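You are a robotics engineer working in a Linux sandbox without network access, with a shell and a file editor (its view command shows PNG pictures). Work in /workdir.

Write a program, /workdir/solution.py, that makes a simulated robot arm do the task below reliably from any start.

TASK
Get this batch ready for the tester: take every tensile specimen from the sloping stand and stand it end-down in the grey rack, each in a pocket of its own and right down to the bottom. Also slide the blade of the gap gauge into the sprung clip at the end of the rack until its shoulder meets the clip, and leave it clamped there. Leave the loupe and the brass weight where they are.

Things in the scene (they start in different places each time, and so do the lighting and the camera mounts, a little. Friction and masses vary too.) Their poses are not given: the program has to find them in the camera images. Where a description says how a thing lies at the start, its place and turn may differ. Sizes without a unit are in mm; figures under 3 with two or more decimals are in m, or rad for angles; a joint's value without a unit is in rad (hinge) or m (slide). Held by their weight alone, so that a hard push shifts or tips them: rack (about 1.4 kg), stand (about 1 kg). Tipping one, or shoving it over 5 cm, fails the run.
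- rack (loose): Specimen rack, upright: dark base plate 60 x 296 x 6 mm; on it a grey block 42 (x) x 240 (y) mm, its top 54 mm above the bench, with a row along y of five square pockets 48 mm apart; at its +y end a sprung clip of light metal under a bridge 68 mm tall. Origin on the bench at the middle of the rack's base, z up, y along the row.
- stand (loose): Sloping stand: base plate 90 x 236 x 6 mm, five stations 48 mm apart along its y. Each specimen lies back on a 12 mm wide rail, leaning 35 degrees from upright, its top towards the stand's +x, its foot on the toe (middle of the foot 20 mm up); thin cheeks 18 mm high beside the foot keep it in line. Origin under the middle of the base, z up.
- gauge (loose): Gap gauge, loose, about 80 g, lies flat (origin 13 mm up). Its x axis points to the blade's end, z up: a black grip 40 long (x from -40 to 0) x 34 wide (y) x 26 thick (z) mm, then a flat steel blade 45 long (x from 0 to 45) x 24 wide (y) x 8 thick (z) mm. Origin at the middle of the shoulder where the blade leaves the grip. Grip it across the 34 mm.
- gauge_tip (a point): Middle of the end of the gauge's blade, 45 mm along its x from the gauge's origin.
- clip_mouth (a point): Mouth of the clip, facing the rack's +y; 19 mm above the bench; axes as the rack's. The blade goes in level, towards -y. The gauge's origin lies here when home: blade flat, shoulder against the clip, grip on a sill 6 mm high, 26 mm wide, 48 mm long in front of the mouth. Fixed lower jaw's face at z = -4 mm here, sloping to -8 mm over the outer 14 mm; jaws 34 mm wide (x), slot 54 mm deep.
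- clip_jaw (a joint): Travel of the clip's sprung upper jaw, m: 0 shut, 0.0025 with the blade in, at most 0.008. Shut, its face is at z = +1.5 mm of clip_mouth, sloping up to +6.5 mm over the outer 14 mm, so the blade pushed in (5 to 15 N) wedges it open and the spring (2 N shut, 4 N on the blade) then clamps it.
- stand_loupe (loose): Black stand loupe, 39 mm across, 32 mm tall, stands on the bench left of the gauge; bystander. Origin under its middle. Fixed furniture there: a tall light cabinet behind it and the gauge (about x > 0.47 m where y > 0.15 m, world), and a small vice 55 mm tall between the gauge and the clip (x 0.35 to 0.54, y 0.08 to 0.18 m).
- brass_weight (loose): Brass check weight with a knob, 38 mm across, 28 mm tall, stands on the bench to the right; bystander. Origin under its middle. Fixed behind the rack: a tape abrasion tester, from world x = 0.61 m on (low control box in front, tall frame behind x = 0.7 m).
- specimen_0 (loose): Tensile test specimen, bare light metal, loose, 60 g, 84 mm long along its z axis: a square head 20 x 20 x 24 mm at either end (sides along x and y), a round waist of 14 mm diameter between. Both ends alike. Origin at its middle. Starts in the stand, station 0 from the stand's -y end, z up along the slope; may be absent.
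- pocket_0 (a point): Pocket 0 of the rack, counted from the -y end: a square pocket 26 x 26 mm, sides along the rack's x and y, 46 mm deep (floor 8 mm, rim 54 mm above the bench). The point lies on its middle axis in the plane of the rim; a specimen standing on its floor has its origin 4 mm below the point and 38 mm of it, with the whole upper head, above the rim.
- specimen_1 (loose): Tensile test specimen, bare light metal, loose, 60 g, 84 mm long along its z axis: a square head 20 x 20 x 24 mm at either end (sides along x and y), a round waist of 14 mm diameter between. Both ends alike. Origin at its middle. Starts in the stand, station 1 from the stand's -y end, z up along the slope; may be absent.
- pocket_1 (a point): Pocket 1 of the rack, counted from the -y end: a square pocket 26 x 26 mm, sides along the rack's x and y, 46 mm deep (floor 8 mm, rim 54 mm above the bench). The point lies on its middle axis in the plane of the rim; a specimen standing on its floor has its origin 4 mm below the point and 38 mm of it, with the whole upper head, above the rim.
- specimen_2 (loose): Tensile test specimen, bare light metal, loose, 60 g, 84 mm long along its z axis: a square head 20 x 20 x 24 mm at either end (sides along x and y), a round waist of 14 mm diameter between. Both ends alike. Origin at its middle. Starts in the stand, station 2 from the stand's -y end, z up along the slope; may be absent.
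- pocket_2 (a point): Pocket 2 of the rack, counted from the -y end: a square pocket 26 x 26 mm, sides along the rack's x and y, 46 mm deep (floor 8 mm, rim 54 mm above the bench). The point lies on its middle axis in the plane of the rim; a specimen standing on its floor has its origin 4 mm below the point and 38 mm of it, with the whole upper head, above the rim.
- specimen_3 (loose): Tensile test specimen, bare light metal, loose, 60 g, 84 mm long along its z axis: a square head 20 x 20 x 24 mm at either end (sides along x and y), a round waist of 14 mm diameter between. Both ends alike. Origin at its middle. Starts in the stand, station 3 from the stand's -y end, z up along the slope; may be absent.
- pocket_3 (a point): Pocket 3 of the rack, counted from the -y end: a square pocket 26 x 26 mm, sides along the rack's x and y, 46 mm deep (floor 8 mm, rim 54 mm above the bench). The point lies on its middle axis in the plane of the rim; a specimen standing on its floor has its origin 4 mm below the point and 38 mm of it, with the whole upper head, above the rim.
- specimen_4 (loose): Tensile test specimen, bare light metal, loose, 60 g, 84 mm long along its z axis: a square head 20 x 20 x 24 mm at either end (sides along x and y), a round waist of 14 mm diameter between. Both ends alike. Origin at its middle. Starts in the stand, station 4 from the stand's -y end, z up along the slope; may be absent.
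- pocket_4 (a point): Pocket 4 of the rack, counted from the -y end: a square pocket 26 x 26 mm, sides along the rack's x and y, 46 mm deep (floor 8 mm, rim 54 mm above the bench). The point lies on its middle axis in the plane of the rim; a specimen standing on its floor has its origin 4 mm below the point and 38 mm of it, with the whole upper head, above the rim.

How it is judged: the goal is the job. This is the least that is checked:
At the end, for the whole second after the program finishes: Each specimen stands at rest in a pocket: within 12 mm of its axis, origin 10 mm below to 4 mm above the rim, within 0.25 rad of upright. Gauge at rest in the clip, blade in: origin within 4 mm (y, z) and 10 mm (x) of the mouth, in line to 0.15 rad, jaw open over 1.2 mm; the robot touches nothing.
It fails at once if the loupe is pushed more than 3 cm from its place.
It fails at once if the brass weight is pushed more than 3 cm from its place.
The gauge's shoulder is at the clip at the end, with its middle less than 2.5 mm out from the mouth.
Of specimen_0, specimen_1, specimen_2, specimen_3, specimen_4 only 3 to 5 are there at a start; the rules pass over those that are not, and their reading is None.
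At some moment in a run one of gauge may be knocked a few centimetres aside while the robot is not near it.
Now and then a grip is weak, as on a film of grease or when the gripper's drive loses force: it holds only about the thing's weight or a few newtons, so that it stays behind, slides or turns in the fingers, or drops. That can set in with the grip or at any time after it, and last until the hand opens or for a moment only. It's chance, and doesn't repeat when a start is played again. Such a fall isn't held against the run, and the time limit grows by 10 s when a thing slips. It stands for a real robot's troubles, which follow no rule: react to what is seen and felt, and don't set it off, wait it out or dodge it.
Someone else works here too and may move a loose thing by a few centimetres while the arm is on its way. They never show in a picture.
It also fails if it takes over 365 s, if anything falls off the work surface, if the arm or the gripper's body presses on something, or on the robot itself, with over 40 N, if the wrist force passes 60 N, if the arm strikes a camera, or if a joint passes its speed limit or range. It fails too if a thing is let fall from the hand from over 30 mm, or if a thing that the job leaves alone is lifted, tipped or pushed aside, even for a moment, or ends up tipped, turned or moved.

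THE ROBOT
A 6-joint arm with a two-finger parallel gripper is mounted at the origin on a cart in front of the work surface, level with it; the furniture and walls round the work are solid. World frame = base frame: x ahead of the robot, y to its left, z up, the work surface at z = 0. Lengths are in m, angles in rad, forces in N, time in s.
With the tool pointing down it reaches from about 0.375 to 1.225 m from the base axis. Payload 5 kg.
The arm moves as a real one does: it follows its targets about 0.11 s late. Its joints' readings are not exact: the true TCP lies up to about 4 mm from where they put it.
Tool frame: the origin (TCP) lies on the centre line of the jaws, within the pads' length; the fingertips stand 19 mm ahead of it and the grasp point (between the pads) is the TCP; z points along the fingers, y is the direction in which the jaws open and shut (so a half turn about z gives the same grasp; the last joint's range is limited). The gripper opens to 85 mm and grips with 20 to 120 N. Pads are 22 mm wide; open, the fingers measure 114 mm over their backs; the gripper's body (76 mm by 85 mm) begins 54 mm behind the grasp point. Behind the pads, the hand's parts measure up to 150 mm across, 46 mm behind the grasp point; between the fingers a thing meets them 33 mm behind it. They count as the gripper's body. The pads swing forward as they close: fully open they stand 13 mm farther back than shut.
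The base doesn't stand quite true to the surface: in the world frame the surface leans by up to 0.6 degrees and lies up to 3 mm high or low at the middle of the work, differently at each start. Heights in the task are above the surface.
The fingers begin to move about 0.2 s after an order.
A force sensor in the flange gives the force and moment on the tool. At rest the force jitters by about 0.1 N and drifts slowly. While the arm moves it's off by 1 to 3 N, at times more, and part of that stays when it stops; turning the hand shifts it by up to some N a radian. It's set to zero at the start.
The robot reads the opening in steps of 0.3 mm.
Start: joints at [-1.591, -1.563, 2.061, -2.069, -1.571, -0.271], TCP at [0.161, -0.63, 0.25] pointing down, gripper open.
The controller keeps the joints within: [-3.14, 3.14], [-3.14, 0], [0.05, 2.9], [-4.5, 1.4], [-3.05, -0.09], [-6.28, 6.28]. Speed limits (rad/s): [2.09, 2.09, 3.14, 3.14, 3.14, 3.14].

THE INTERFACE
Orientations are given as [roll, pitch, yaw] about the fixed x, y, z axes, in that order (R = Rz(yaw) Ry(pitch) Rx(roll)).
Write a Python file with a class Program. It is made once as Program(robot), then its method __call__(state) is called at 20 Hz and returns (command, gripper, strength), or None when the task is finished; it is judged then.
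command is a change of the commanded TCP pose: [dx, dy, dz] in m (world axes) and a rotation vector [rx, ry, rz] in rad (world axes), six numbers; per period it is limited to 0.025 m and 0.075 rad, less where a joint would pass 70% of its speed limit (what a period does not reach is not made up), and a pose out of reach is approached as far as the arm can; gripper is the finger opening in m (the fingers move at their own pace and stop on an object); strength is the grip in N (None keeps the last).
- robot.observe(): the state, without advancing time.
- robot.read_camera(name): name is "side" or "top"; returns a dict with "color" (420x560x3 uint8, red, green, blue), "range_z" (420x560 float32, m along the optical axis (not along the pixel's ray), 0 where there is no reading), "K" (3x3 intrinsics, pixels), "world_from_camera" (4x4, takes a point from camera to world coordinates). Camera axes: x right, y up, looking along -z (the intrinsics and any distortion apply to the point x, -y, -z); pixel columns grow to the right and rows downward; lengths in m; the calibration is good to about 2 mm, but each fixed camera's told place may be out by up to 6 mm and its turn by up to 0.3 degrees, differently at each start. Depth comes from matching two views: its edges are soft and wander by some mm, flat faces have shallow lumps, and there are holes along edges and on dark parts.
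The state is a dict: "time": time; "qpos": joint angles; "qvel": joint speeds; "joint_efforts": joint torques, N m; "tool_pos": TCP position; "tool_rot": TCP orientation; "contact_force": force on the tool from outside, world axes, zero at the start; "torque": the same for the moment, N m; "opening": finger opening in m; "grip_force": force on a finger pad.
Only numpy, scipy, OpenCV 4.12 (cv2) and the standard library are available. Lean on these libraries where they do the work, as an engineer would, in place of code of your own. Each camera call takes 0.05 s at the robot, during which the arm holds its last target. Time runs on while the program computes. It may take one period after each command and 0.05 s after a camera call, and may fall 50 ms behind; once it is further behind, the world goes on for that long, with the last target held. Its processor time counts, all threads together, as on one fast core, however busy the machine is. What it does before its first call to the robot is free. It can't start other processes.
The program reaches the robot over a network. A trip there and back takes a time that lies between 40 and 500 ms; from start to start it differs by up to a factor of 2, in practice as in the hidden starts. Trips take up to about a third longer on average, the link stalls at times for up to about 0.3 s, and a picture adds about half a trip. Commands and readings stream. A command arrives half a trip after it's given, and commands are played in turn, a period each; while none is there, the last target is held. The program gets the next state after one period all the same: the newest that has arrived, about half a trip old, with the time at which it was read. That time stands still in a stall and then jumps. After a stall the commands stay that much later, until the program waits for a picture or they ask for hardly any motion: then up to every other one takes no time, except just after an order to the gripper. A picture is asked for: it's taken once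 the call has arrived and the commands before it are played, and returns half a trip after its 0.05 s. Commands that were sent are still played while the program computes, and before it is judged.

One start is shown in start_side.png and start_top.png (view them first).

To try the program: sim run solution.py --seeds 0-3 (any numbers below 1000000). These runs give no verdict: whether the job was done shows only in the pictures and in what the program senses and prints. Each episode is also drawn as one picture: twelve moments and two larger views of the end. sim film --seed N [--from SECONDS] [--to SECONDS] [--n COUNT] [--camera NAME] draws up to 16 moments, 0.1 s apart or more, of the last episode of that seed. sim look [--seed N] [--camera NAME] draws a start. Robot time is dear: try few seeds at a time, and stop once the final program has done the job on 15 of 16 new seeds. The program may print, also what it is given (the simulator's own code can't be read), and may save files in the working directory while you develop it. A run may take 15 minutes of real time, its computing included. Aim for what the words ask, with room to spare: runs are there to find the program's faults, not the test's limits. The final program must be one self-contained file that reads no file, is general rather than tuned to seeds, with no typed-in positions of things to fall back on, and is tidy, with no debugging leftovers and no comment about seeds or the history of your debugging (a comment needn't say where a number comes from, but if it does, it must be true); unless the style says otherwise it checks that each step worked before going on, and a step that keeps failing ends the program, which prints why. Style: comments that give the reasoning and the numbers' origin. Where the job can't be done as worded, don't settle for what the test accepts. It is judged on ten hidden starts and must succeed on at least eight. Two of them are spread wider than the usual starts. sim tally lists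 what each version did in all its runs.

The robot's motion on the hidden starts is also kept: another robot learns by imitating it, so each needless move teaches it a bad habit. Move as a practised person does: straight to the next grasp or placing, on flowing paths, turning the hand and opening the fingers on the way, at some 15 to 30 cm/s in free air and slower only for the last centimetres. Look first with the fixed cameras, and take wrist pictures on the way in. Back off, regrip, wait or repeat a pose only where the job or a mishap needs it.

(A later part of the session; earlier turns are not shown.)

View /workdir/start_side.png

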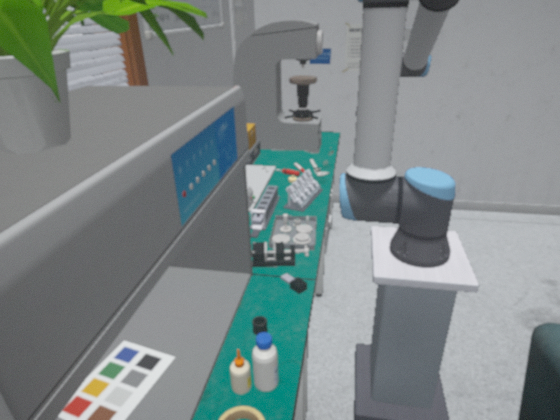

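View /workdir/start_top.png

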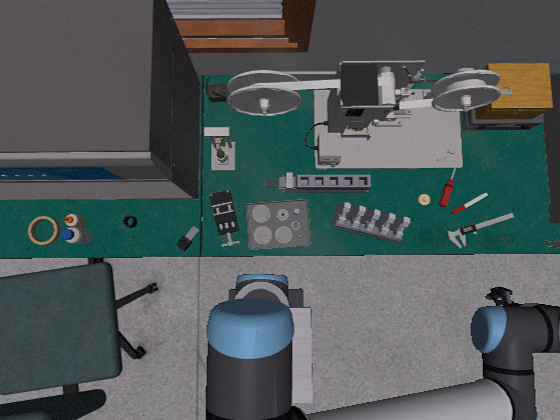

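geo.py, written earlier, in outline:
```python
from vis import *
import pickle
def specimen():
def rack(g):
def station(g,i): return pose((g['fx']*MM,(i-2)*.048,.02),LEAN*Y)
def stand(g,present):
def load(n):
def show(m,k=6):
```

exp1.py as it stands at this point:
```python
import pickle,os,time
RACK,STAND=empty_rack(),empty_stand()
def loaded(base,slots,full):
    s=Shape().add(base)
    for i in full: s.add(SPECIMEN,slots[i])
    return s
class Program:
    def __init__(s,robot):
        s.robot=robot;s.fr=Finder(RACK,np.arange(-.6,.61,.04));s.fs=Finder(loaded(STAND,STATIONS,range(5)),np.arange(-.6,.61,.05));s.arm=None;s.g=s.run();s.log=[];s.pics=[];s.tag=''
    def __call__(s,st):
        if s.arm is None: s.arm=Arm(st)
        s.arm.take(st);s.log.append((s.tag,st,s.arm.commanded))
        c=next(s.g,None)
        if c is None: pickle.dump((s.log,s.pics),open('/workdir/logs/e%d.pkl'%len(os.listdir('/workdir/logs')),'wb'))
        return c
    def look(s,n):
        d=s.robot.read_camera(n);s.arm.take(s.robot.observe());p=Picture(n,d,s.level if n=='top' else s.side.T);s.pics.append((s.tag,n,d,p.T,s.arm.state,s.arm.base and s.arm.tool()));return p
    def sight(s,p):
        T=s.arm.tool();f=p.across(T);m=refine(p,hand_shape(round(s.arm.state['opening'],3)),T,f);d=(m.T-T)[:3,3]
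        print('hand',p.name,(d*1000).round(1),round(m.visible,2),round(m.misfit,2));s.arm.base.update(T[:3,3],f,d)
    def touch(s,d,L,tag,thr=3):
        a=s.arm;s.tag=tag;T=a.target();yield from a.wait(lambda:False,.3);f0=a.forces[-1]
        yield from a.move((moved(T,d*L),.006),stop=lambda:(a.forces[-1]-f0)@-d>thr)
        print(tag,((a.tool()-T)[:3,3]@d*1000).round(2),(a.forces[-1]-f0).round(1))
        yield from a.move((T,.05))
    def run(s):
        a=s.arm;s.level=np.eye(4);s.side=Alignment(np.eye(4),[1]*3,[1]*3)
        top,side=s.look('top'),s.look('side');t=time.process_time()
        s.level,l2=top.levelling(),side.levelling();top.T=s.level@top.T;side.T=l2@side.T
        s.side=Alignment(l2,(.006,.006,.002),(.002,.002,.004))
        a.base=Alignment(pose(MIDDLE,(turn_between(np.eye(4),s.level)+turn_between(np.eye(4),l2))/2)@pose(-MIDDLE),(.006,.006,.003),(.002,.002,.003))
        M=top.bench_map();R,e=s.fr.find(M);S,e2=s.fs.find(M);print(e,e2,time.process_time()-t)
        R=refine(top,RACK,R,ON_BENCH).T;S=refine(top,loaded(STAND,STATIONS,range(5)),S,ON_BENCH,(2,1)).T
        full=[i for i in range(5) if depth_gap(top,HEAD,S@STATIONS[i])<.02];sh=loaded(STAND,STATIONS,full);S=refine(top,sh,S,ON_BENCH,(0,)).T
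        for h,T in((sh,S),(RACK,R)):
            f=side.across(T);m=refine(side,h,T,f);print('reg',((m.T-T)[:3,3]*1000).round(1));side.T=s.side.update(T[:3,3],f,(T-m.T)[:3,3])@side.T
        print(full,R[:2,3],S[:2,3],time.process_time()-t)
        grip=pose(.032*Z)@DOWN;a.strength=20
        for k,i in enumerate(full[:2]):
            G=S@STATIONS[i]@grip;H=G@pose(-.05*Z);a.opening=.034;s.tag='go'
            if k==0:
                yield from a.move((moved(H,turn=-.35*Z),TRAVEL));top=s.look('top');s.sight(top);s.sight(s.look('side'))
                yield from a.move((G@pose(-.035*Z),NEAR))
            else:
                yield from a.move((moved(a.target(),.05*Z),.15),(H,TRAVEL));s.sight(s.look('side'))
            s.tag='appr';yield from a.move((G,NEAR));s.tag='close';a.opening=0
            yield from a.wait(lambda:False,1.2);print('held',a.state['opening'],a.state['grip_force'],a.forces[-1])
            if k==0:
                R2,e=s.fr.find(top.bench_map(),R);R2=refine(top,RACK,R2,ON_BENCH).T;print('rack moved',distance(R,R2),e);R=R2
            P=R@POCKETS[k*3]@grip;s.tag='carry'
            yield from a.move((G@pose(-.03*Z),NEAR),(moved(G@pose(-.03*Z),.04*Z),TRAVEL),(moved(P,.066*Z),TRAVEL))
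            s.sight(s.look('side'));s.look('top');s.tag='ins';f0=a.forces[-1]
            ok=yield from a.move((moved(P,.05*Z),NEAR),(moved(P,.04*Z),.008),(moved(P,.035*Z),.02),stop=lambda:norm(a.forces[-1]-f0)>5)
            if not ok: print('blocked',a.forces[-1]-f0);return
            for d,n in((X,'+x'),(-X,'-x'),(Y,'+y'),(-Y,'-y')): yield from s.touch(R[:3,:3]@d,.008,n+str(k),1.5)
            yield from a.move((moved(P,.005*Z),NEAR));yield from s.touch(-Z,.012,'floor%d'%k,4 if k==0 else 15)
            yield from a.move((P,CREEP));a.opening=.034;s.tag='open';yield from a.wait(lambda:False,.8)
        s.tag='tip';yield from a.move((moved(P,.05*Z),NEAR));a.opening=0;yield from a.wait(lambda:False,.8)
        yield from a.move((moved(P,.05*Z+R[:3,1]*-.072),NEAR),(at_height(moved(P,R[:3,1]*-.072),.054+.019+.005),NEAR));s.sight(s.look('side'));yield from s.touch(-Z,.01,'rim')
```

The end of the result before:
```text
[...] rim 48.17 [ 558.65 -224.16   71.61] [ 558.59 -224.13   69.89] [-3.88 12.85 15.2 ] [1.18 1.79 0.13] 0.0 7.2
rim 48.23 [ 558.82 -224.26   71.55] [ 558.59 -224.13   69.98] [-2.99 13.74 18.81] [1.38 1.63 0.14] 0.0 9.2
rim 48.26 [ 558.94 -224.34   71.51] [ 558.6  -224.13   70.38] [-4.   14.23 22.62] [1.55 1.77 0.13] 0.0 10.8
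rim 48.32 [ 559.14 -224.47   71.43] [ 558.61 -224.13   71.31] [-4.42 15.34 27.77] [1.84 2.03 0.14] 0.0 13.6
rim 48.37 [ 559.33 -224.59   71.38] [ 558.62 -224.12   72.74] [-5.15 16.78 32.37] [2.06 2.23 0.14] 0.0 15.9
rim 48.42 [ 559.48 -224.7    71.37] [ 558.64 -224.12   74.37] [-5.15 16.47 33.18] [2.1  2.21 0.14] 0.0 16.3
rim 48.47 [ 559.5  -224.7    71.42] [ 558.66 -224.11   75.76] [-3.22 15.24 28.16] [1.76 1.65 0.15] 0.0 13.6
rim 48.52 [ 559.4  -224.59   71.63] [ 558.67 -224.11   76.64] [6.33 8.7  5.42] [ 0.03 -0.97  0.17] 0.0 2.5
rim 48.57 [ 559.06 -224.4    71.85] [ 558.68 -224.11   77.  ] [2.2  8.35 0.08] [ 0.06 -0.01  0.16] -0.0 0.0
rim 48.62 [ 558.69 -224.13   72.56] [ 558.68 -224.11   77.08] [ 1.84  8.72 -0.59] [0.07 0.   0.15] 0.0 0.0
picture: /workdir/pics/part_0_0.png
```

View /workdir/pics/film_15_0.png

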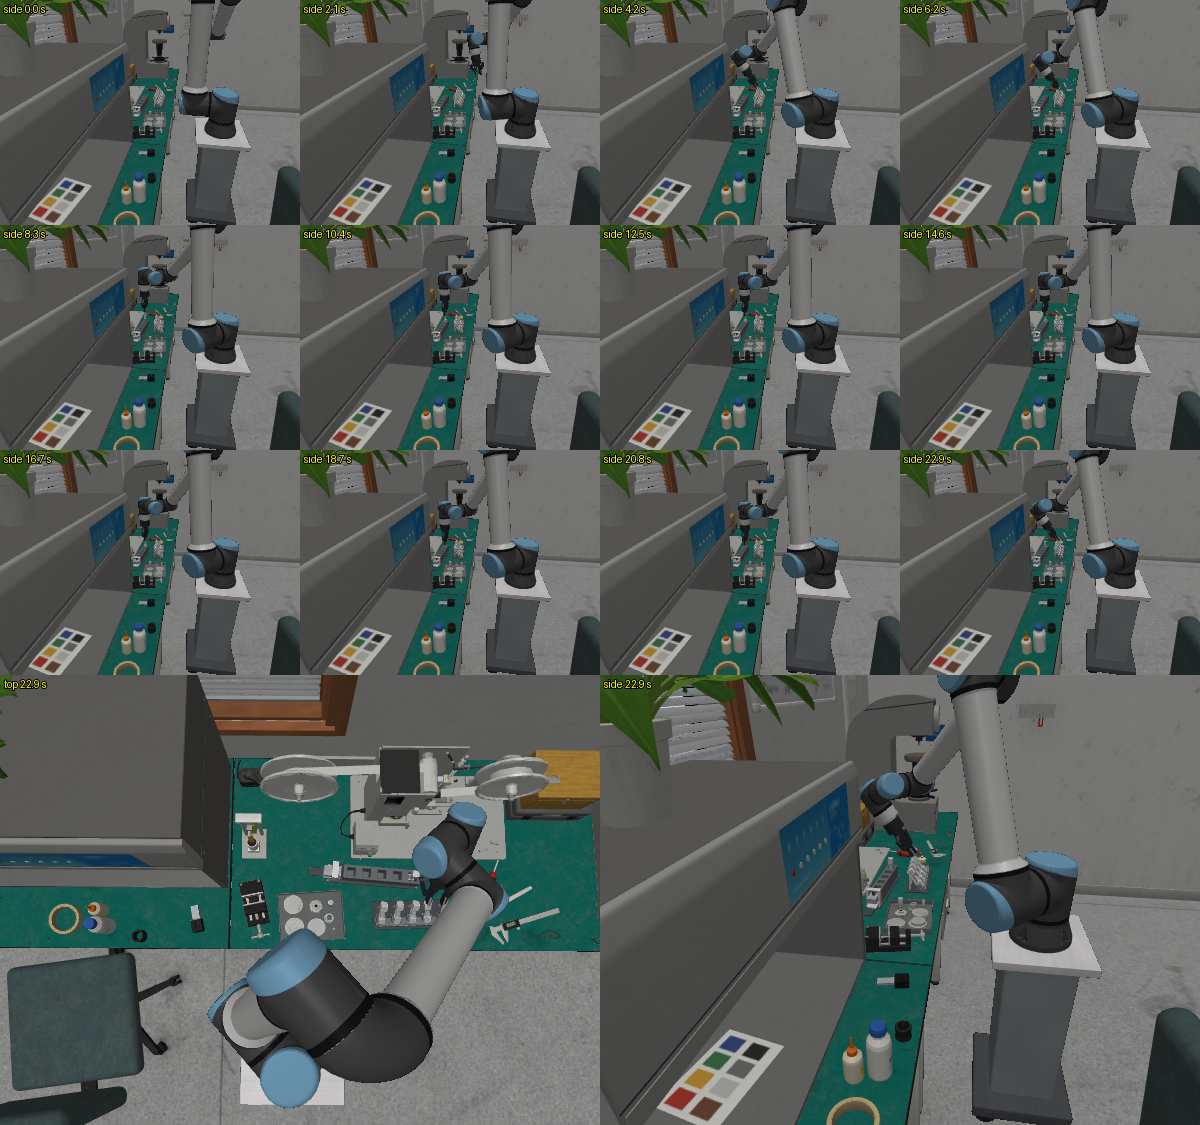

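```bash
cd /workdir; cat > pv.py <<'E'
import pickle,sys,numpy as np,cv2
from geo import sheet
L,P=pickle.load(open(sys.argv[1],'rb'));ims=[]
sel=[int(x) for x in sys.argv[2:]] or range(len(P))
for i in sel:
    tag,n,d,T,st,tool=P[i][:6]
    c=d['color'][...,::-1];c=c[140:275,130:470] if n=='top' else c[130:260,225:335]
    im=cv2.resize(np.clip(c*1.3,0,255).astype(np.uint8),None,fx=2.7 if n=='top' else 4,fy=2.7 if n=='top' else 4,interpolation=cv2.INTER_CUBIC)
    cv2.putText(im,'%d %s %.1f'%(i,tag,st['time']),(5,20),0,.7,(0,255,255),2);ims.append(im)
sheet(ims)
E
python3 pv.py logs/e0.pkl
```

View /workdir/top.png

View /workdir/pics/part_0_0.png

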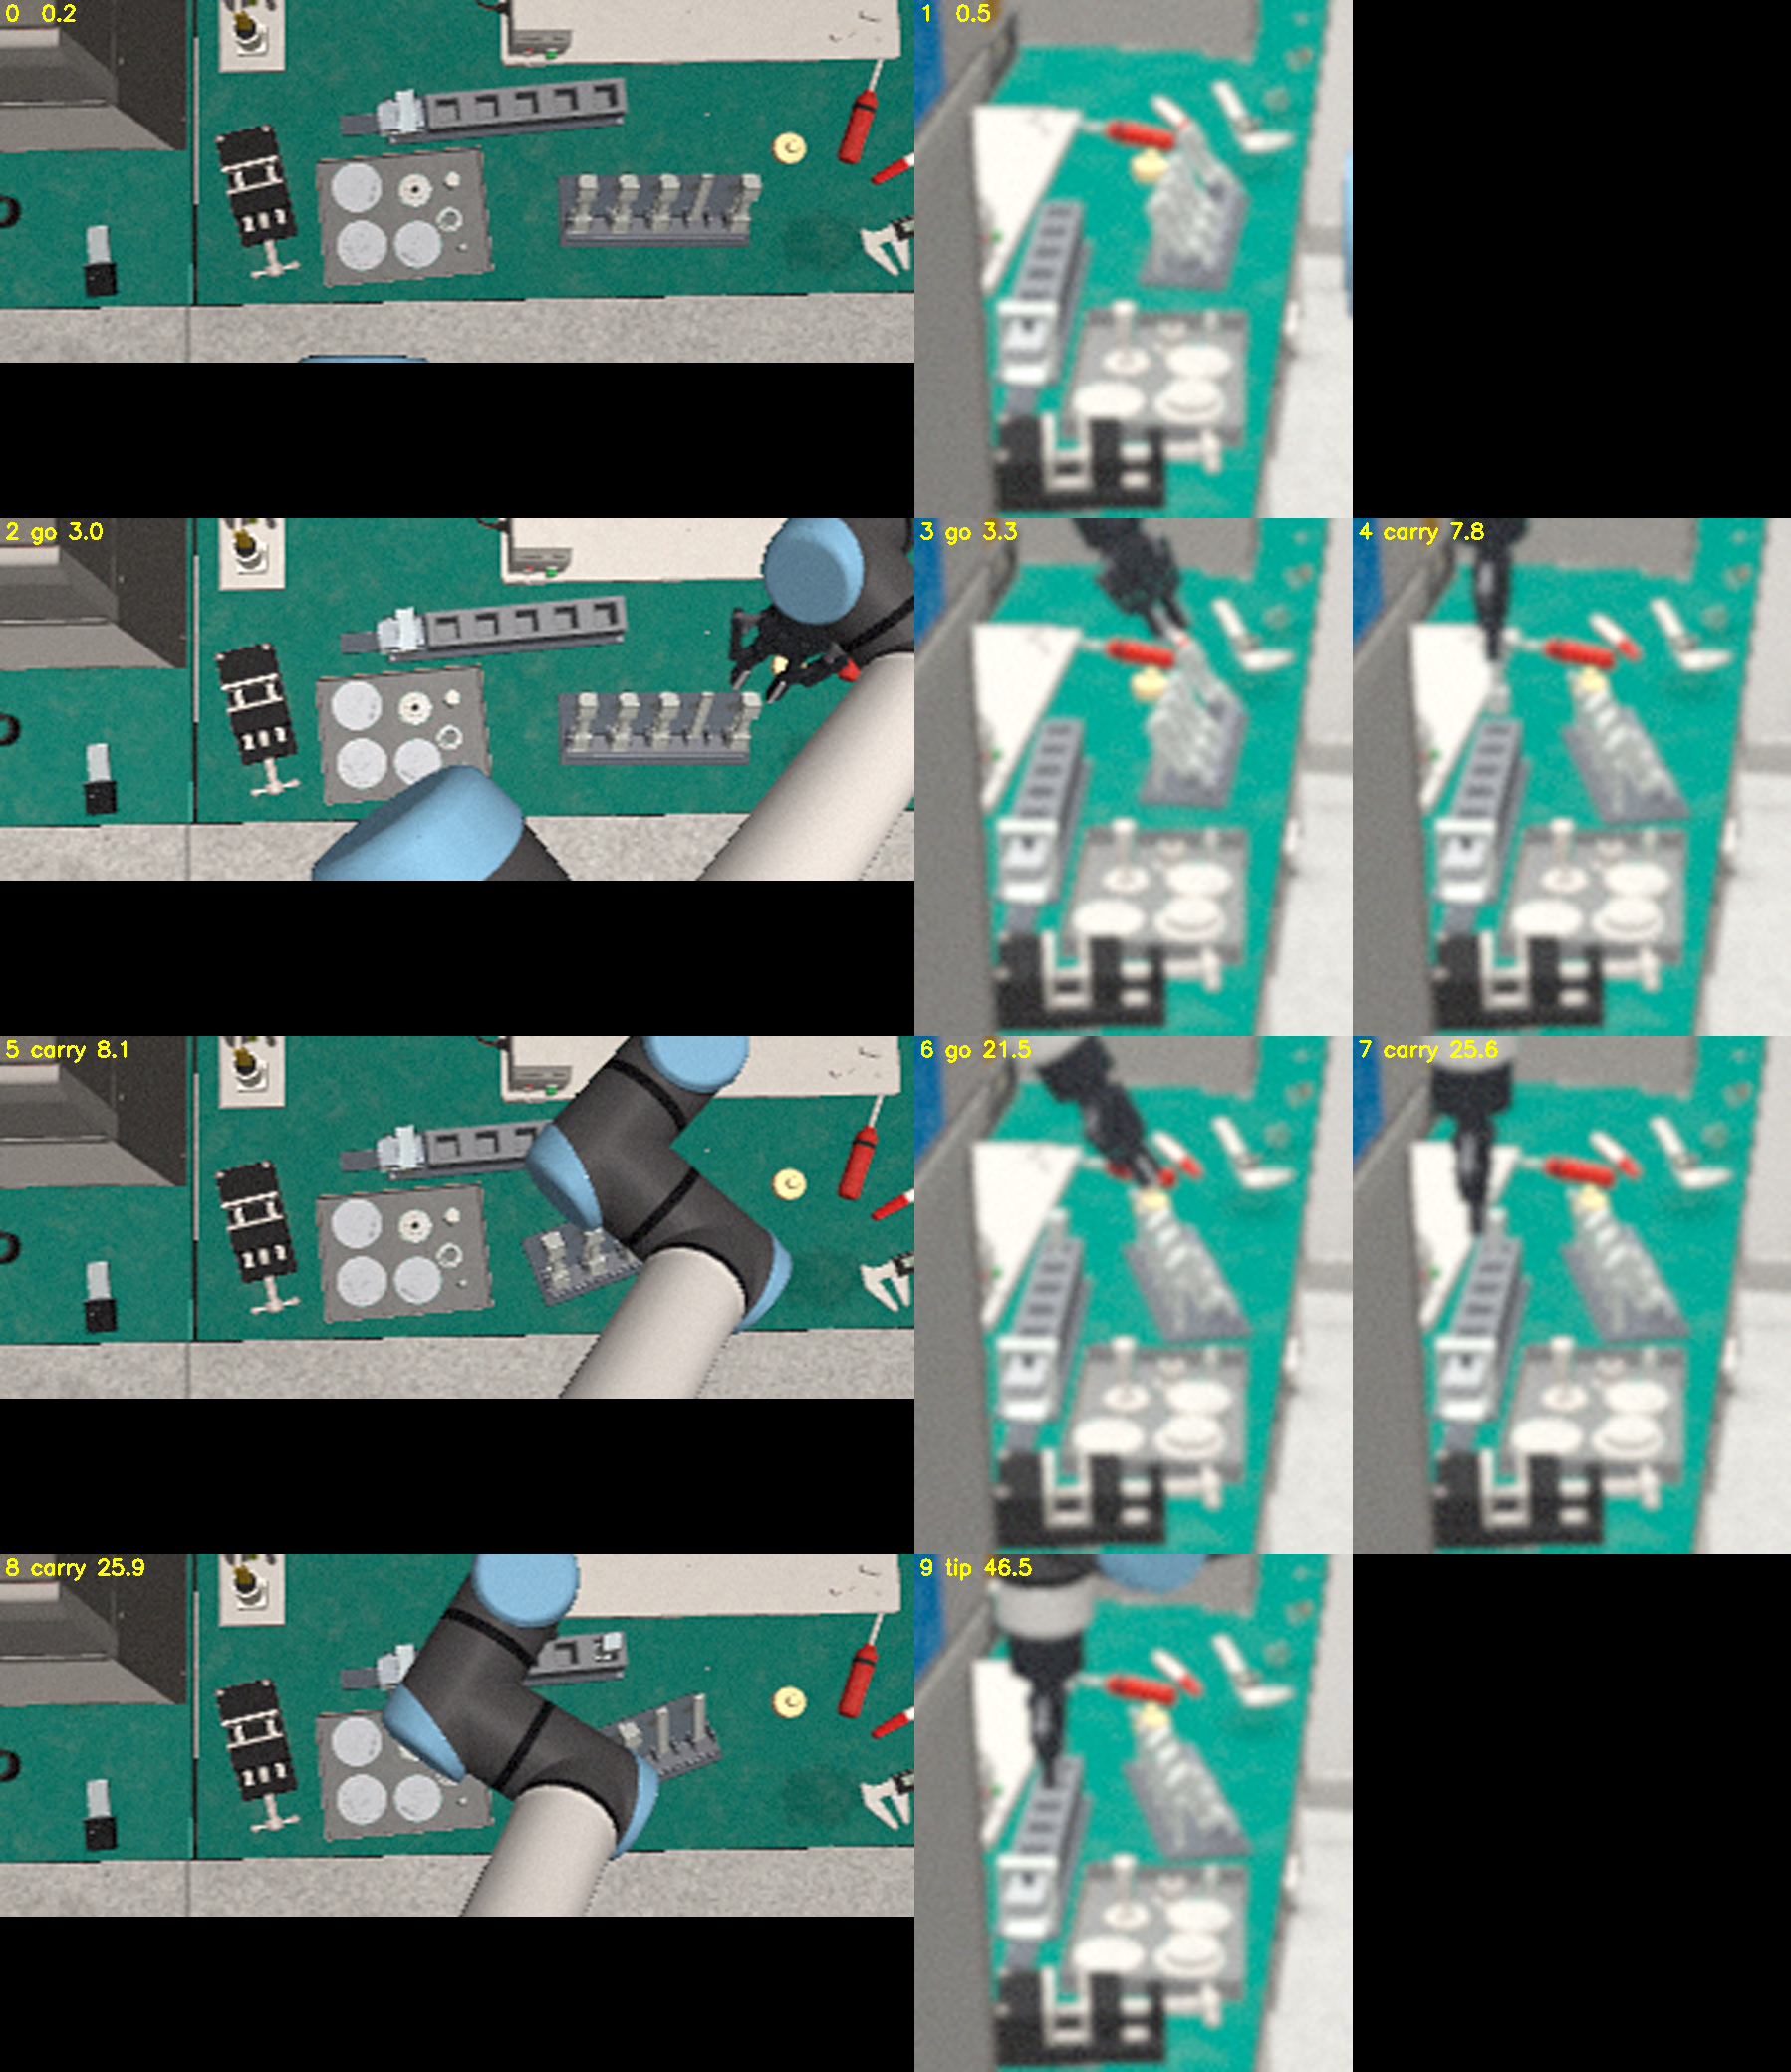

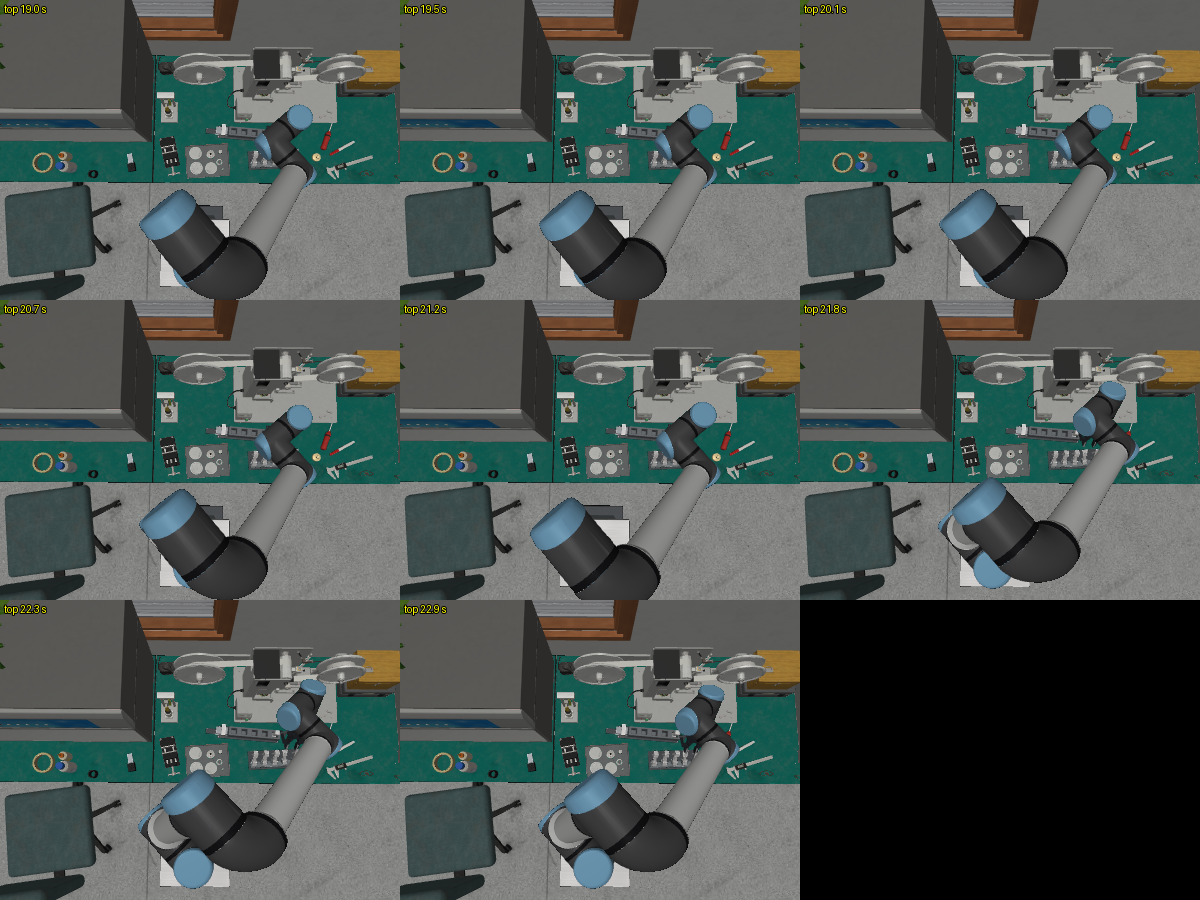

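```bash
cd /workdir; python3 - <<'E'
s=open('exp1.py').read()
s=s.replace("yield from a.move((moved(H,turn=-.35*Z),TRAVEL));","yield from a.move((moved(H,turn=-.35*Z),TRAVEL));yield from a.wait(lambda:False,.15);")
s=s.replace("(H,TRAVEL));s.sight","(H,TRAVEL));yield from a.wait(lambda:False,.15);s.sight")
s=s.replace("yield from a.move((G@pose(-.03*Z),NEAR),(moved(G@pose(-.03*Z),.04*Z),TRAVEL),(moved(P,.066*Z),TRAVEL))","yield from a.move((G@pose(-.02*Z),NEAR),(G@pose(-.125*Z),TRAVEL),(at_height(P,.185),TRAVEL),(moved(P,.066*Z),.15));yield from a.wait(lambda:False,.15)")
s=s.replace("s.look('top');s.tag='ins'","s.tag='ins'")
s=s.replace("yield from a.move((moved(P,.005*Z),NEAR));yield from s.touch(-Z,.012,'floor%d'%k,4 if k==0 else 15)\n            yield from a.move((P,CREEP));",
"""yield from a.move((moved(P,.005*Z),NEAR))
            if k==0:
                for o in (.010,.015,.017,.018,.0185,.019):
                    a.opening=o;yield from a.wait(lambda:False,.6);print(o,a.state['grip_force'],a.state['opening'])
            f0=a.forces[-1];s.tag='push';tr=[]
            def st():
                tr.append((a.tool()[2,3]-P[2,3],(a.forces[-1]-f0)[2],a.state['grip_force']));return tr[-1][1]>40
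            yield from a.move((moved(P,-.005*Z),.002),stop=st);print(np.round(np.array(tr)[::6].T*[[1000],[1],[1]],1))
            """)
s=s.replace("s.tag='tip';","if 1: return\n        s.tag='tip';").replace("import pickle,os,time","import pickle,os,time\nnp.set_printoptions(linewidth=200,suppress=True)")
open('exp1.py','w').write(s)
E
cat src/[a-d]*.py exp1.py > dev.py; sim run dev.py --seeds 0,4
```

```text
seed 0: ran (47.96 s, 0.52 s of it while the program computed)
  peaks (forces smoothed over 0.04 s; joint_speed as a share of its limit): {'wrist_N': 49.85, 'joint_speed': 0.27}; upsets: ['gauge knocked at 45.7 s']
  printed:
    0.009916737 0.013859422 0.33029673
    reg [-2.8 -0.3 -0. ]
    reg [-0.7  0.7 -1.7]
    [0, 1, 2, 3, 4] [ 0.55938469 -0.25022107] [ 0.43606645 -0.37497436] 0.43329935
    hand top [ 0.2 -2.5  0.9] 0.37 0.43
    hand side [-0.   1.3 -3.7] 0.87 0.28
    held 0.019584 25.50670176744461 [-10.31065461  -4.99181686   6.14612881]
    rack moved 4.442050275535715e-05 0.010052563
    hand side [ 1.3 -0.8  3. ] 0.75 0.17
    +x0 2.15 [-1.7 -0.   0.4]
    -x0 2.56 [ 1.6 -0.5  0.1]
    +y0 3.73 [-0.2 -2.2 -0.3]
    -y0 1.1 [0.3 2.3 0.1]
    0.01 25.34305304288864 0.019584
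    0.015 25.34438967704773 0.019584
    0.017 25.344179570674896 0.019584
    0.018 25.344330668449402 0.019584
    0.0185 25.34408926963806 0.019584
    0.019 25.344151854515076 0.019584
    [[ 5.   5.   4.7  4.1  3.5  2.9  2.3  1.7  1.5  1.4  1.2  1.1  0.9]
     [ 0.  -0.1  0.6  0.3 -0.1 -0.5  0.1  0.1  7.5 14.4 20.1 29.  36.3]
     [25.3 25.3 25.3 25.3 25.3 25.3 25.3 25.3 26.3 27.1 27.9 29.1 30.2]]
    hand side [ 0.7  0.6 -1.5] 0.83 0.37
    held 0.019584 25.05155861377716 [-9.89759143 -5.69494823  6.61109447]
    hand side [ 0.2 -0.8  2.1] 0.75 0.32
    +x1 1.54 [-2.8  0.1 -0. ]
    -x1 3.42 [ 1.6 -0.4 -0.6]
    +y1 3.16 [ 0.3 -1.7 -0.2]
    -y1 1.83 [0.1 3.2 0.8]
    [[18.2  5.3  4.7  4.1  3.5  2.9  2.3  1.7  1.3  0.5  0.4  0.2  0.1 -0. ]
     [ 0.   0.5  0.1  0.6  0.1  0.5  0.2  0.5  0.4  1.4  9.9 19.  25.3 35.6]
     [24.9 24.9 24.9 24.9 24.9 24.9 24.9 24.9 24.9 25.  26.2 27.4 28.3 29.8]]
seed 4: ran (46.85 s, 0.55 s of it while the program computed)
  peaks (forces smoothed over 0.04 s; joint_speed as a share of its limit): {'wrist_N': 47.02, 'joint_speed': 0.29}
  printed:
    0.009932051 0.014142962 0.32464279
    reg [ 8.2 -0.2  2.1]
    reg [ 0.  -0.8  1.5]
    [1, 2, 3, 4] [ 0.55826666 -0.21263648] [ 0.39917537 -0.39911348] 0.47688874
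    hand top [-7.5  2.5 -1.6] 0.36 0.48
    hand side [ 1.2  1.5 -3.5] 0.87 0.38
    held 0.019584 24.30245339870453 [ 7.17130777 -2.142968   -0.74496291]
    rack moved 2.572599451186606e-05 0.009631666
    hand side [ 0.5 -1.   3. ] 0.74 0.18
    +x0 2.8 [-2.2  0.6 -0. ]
    -x0 2.21 [ 1.5 -0.2  0.2]
    +y0 4.67 [-0.3 -2.7 -0.5]
    -y0 0.39 [-0.4  1.6  0.2]
    0.01 24.140276312828064 0.019584
    0.015 24.14007067680359 0.019584
    0.017 24.13994014263153 0.019584
    0.018 24.139845371246338 0.019584
    0.0185 24.139806032180786 0.019584
    0.019 24.139966070652008 0.019584
    [[ 5.   4.9  4.6  4.   3.4  2.8  2.2  1.6  1.4  1.3  1.2  1.1  0.9]
     [ 0.  -0.2  0.5  0.6  0.8  0.3  0.   0.4  8.8 16.4 24.2 32.  37.5]
     [24.1 24.1 24.1 24.1 24.1 24.1 24.1 24.1 25.3 26.4 27.5 28.5 29.5]]
    hand side [ 1.1  0.7 -1.4] 0.86 0.31
    held 0.019584 23.107894957065582 [ 6.65025242 -2.89924557 -0.23608274]
    hand side [ 0.  -0.9  2.1] 0.71 0.39
    +x1 2.38 [-2.8  0.4 -0. ]
    -x1 2.77 [2.3 0.8 0.4]
    +y1 4.26 [-0.7 -3.9 -0.2]
    -y1 0.36 [ 0.3  3.2 -0. ]
    [[23.5  5.9  4.6  4.   3.4  2.8  2.2  1.6  1.   0.6  0.5  0.4  0.3  0.1]
     [ 0.  -0.9 -0.8 -0.6 -0.2 -0.5 -0.4  0.1 -0.   4.8 13.6 21.6 30.8 39. ]
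     [22.9 22.9 22.9 22.9 22.9 22.9 22.9 22.9 22.9 23.7 24.9 26.1 27.3 28.6]]
seed 0 drawn, picture: /workdir/pics/film_17_0.png
seed 4 drawn, picture: /workdir/pics/film_17_4.png
2 run
```

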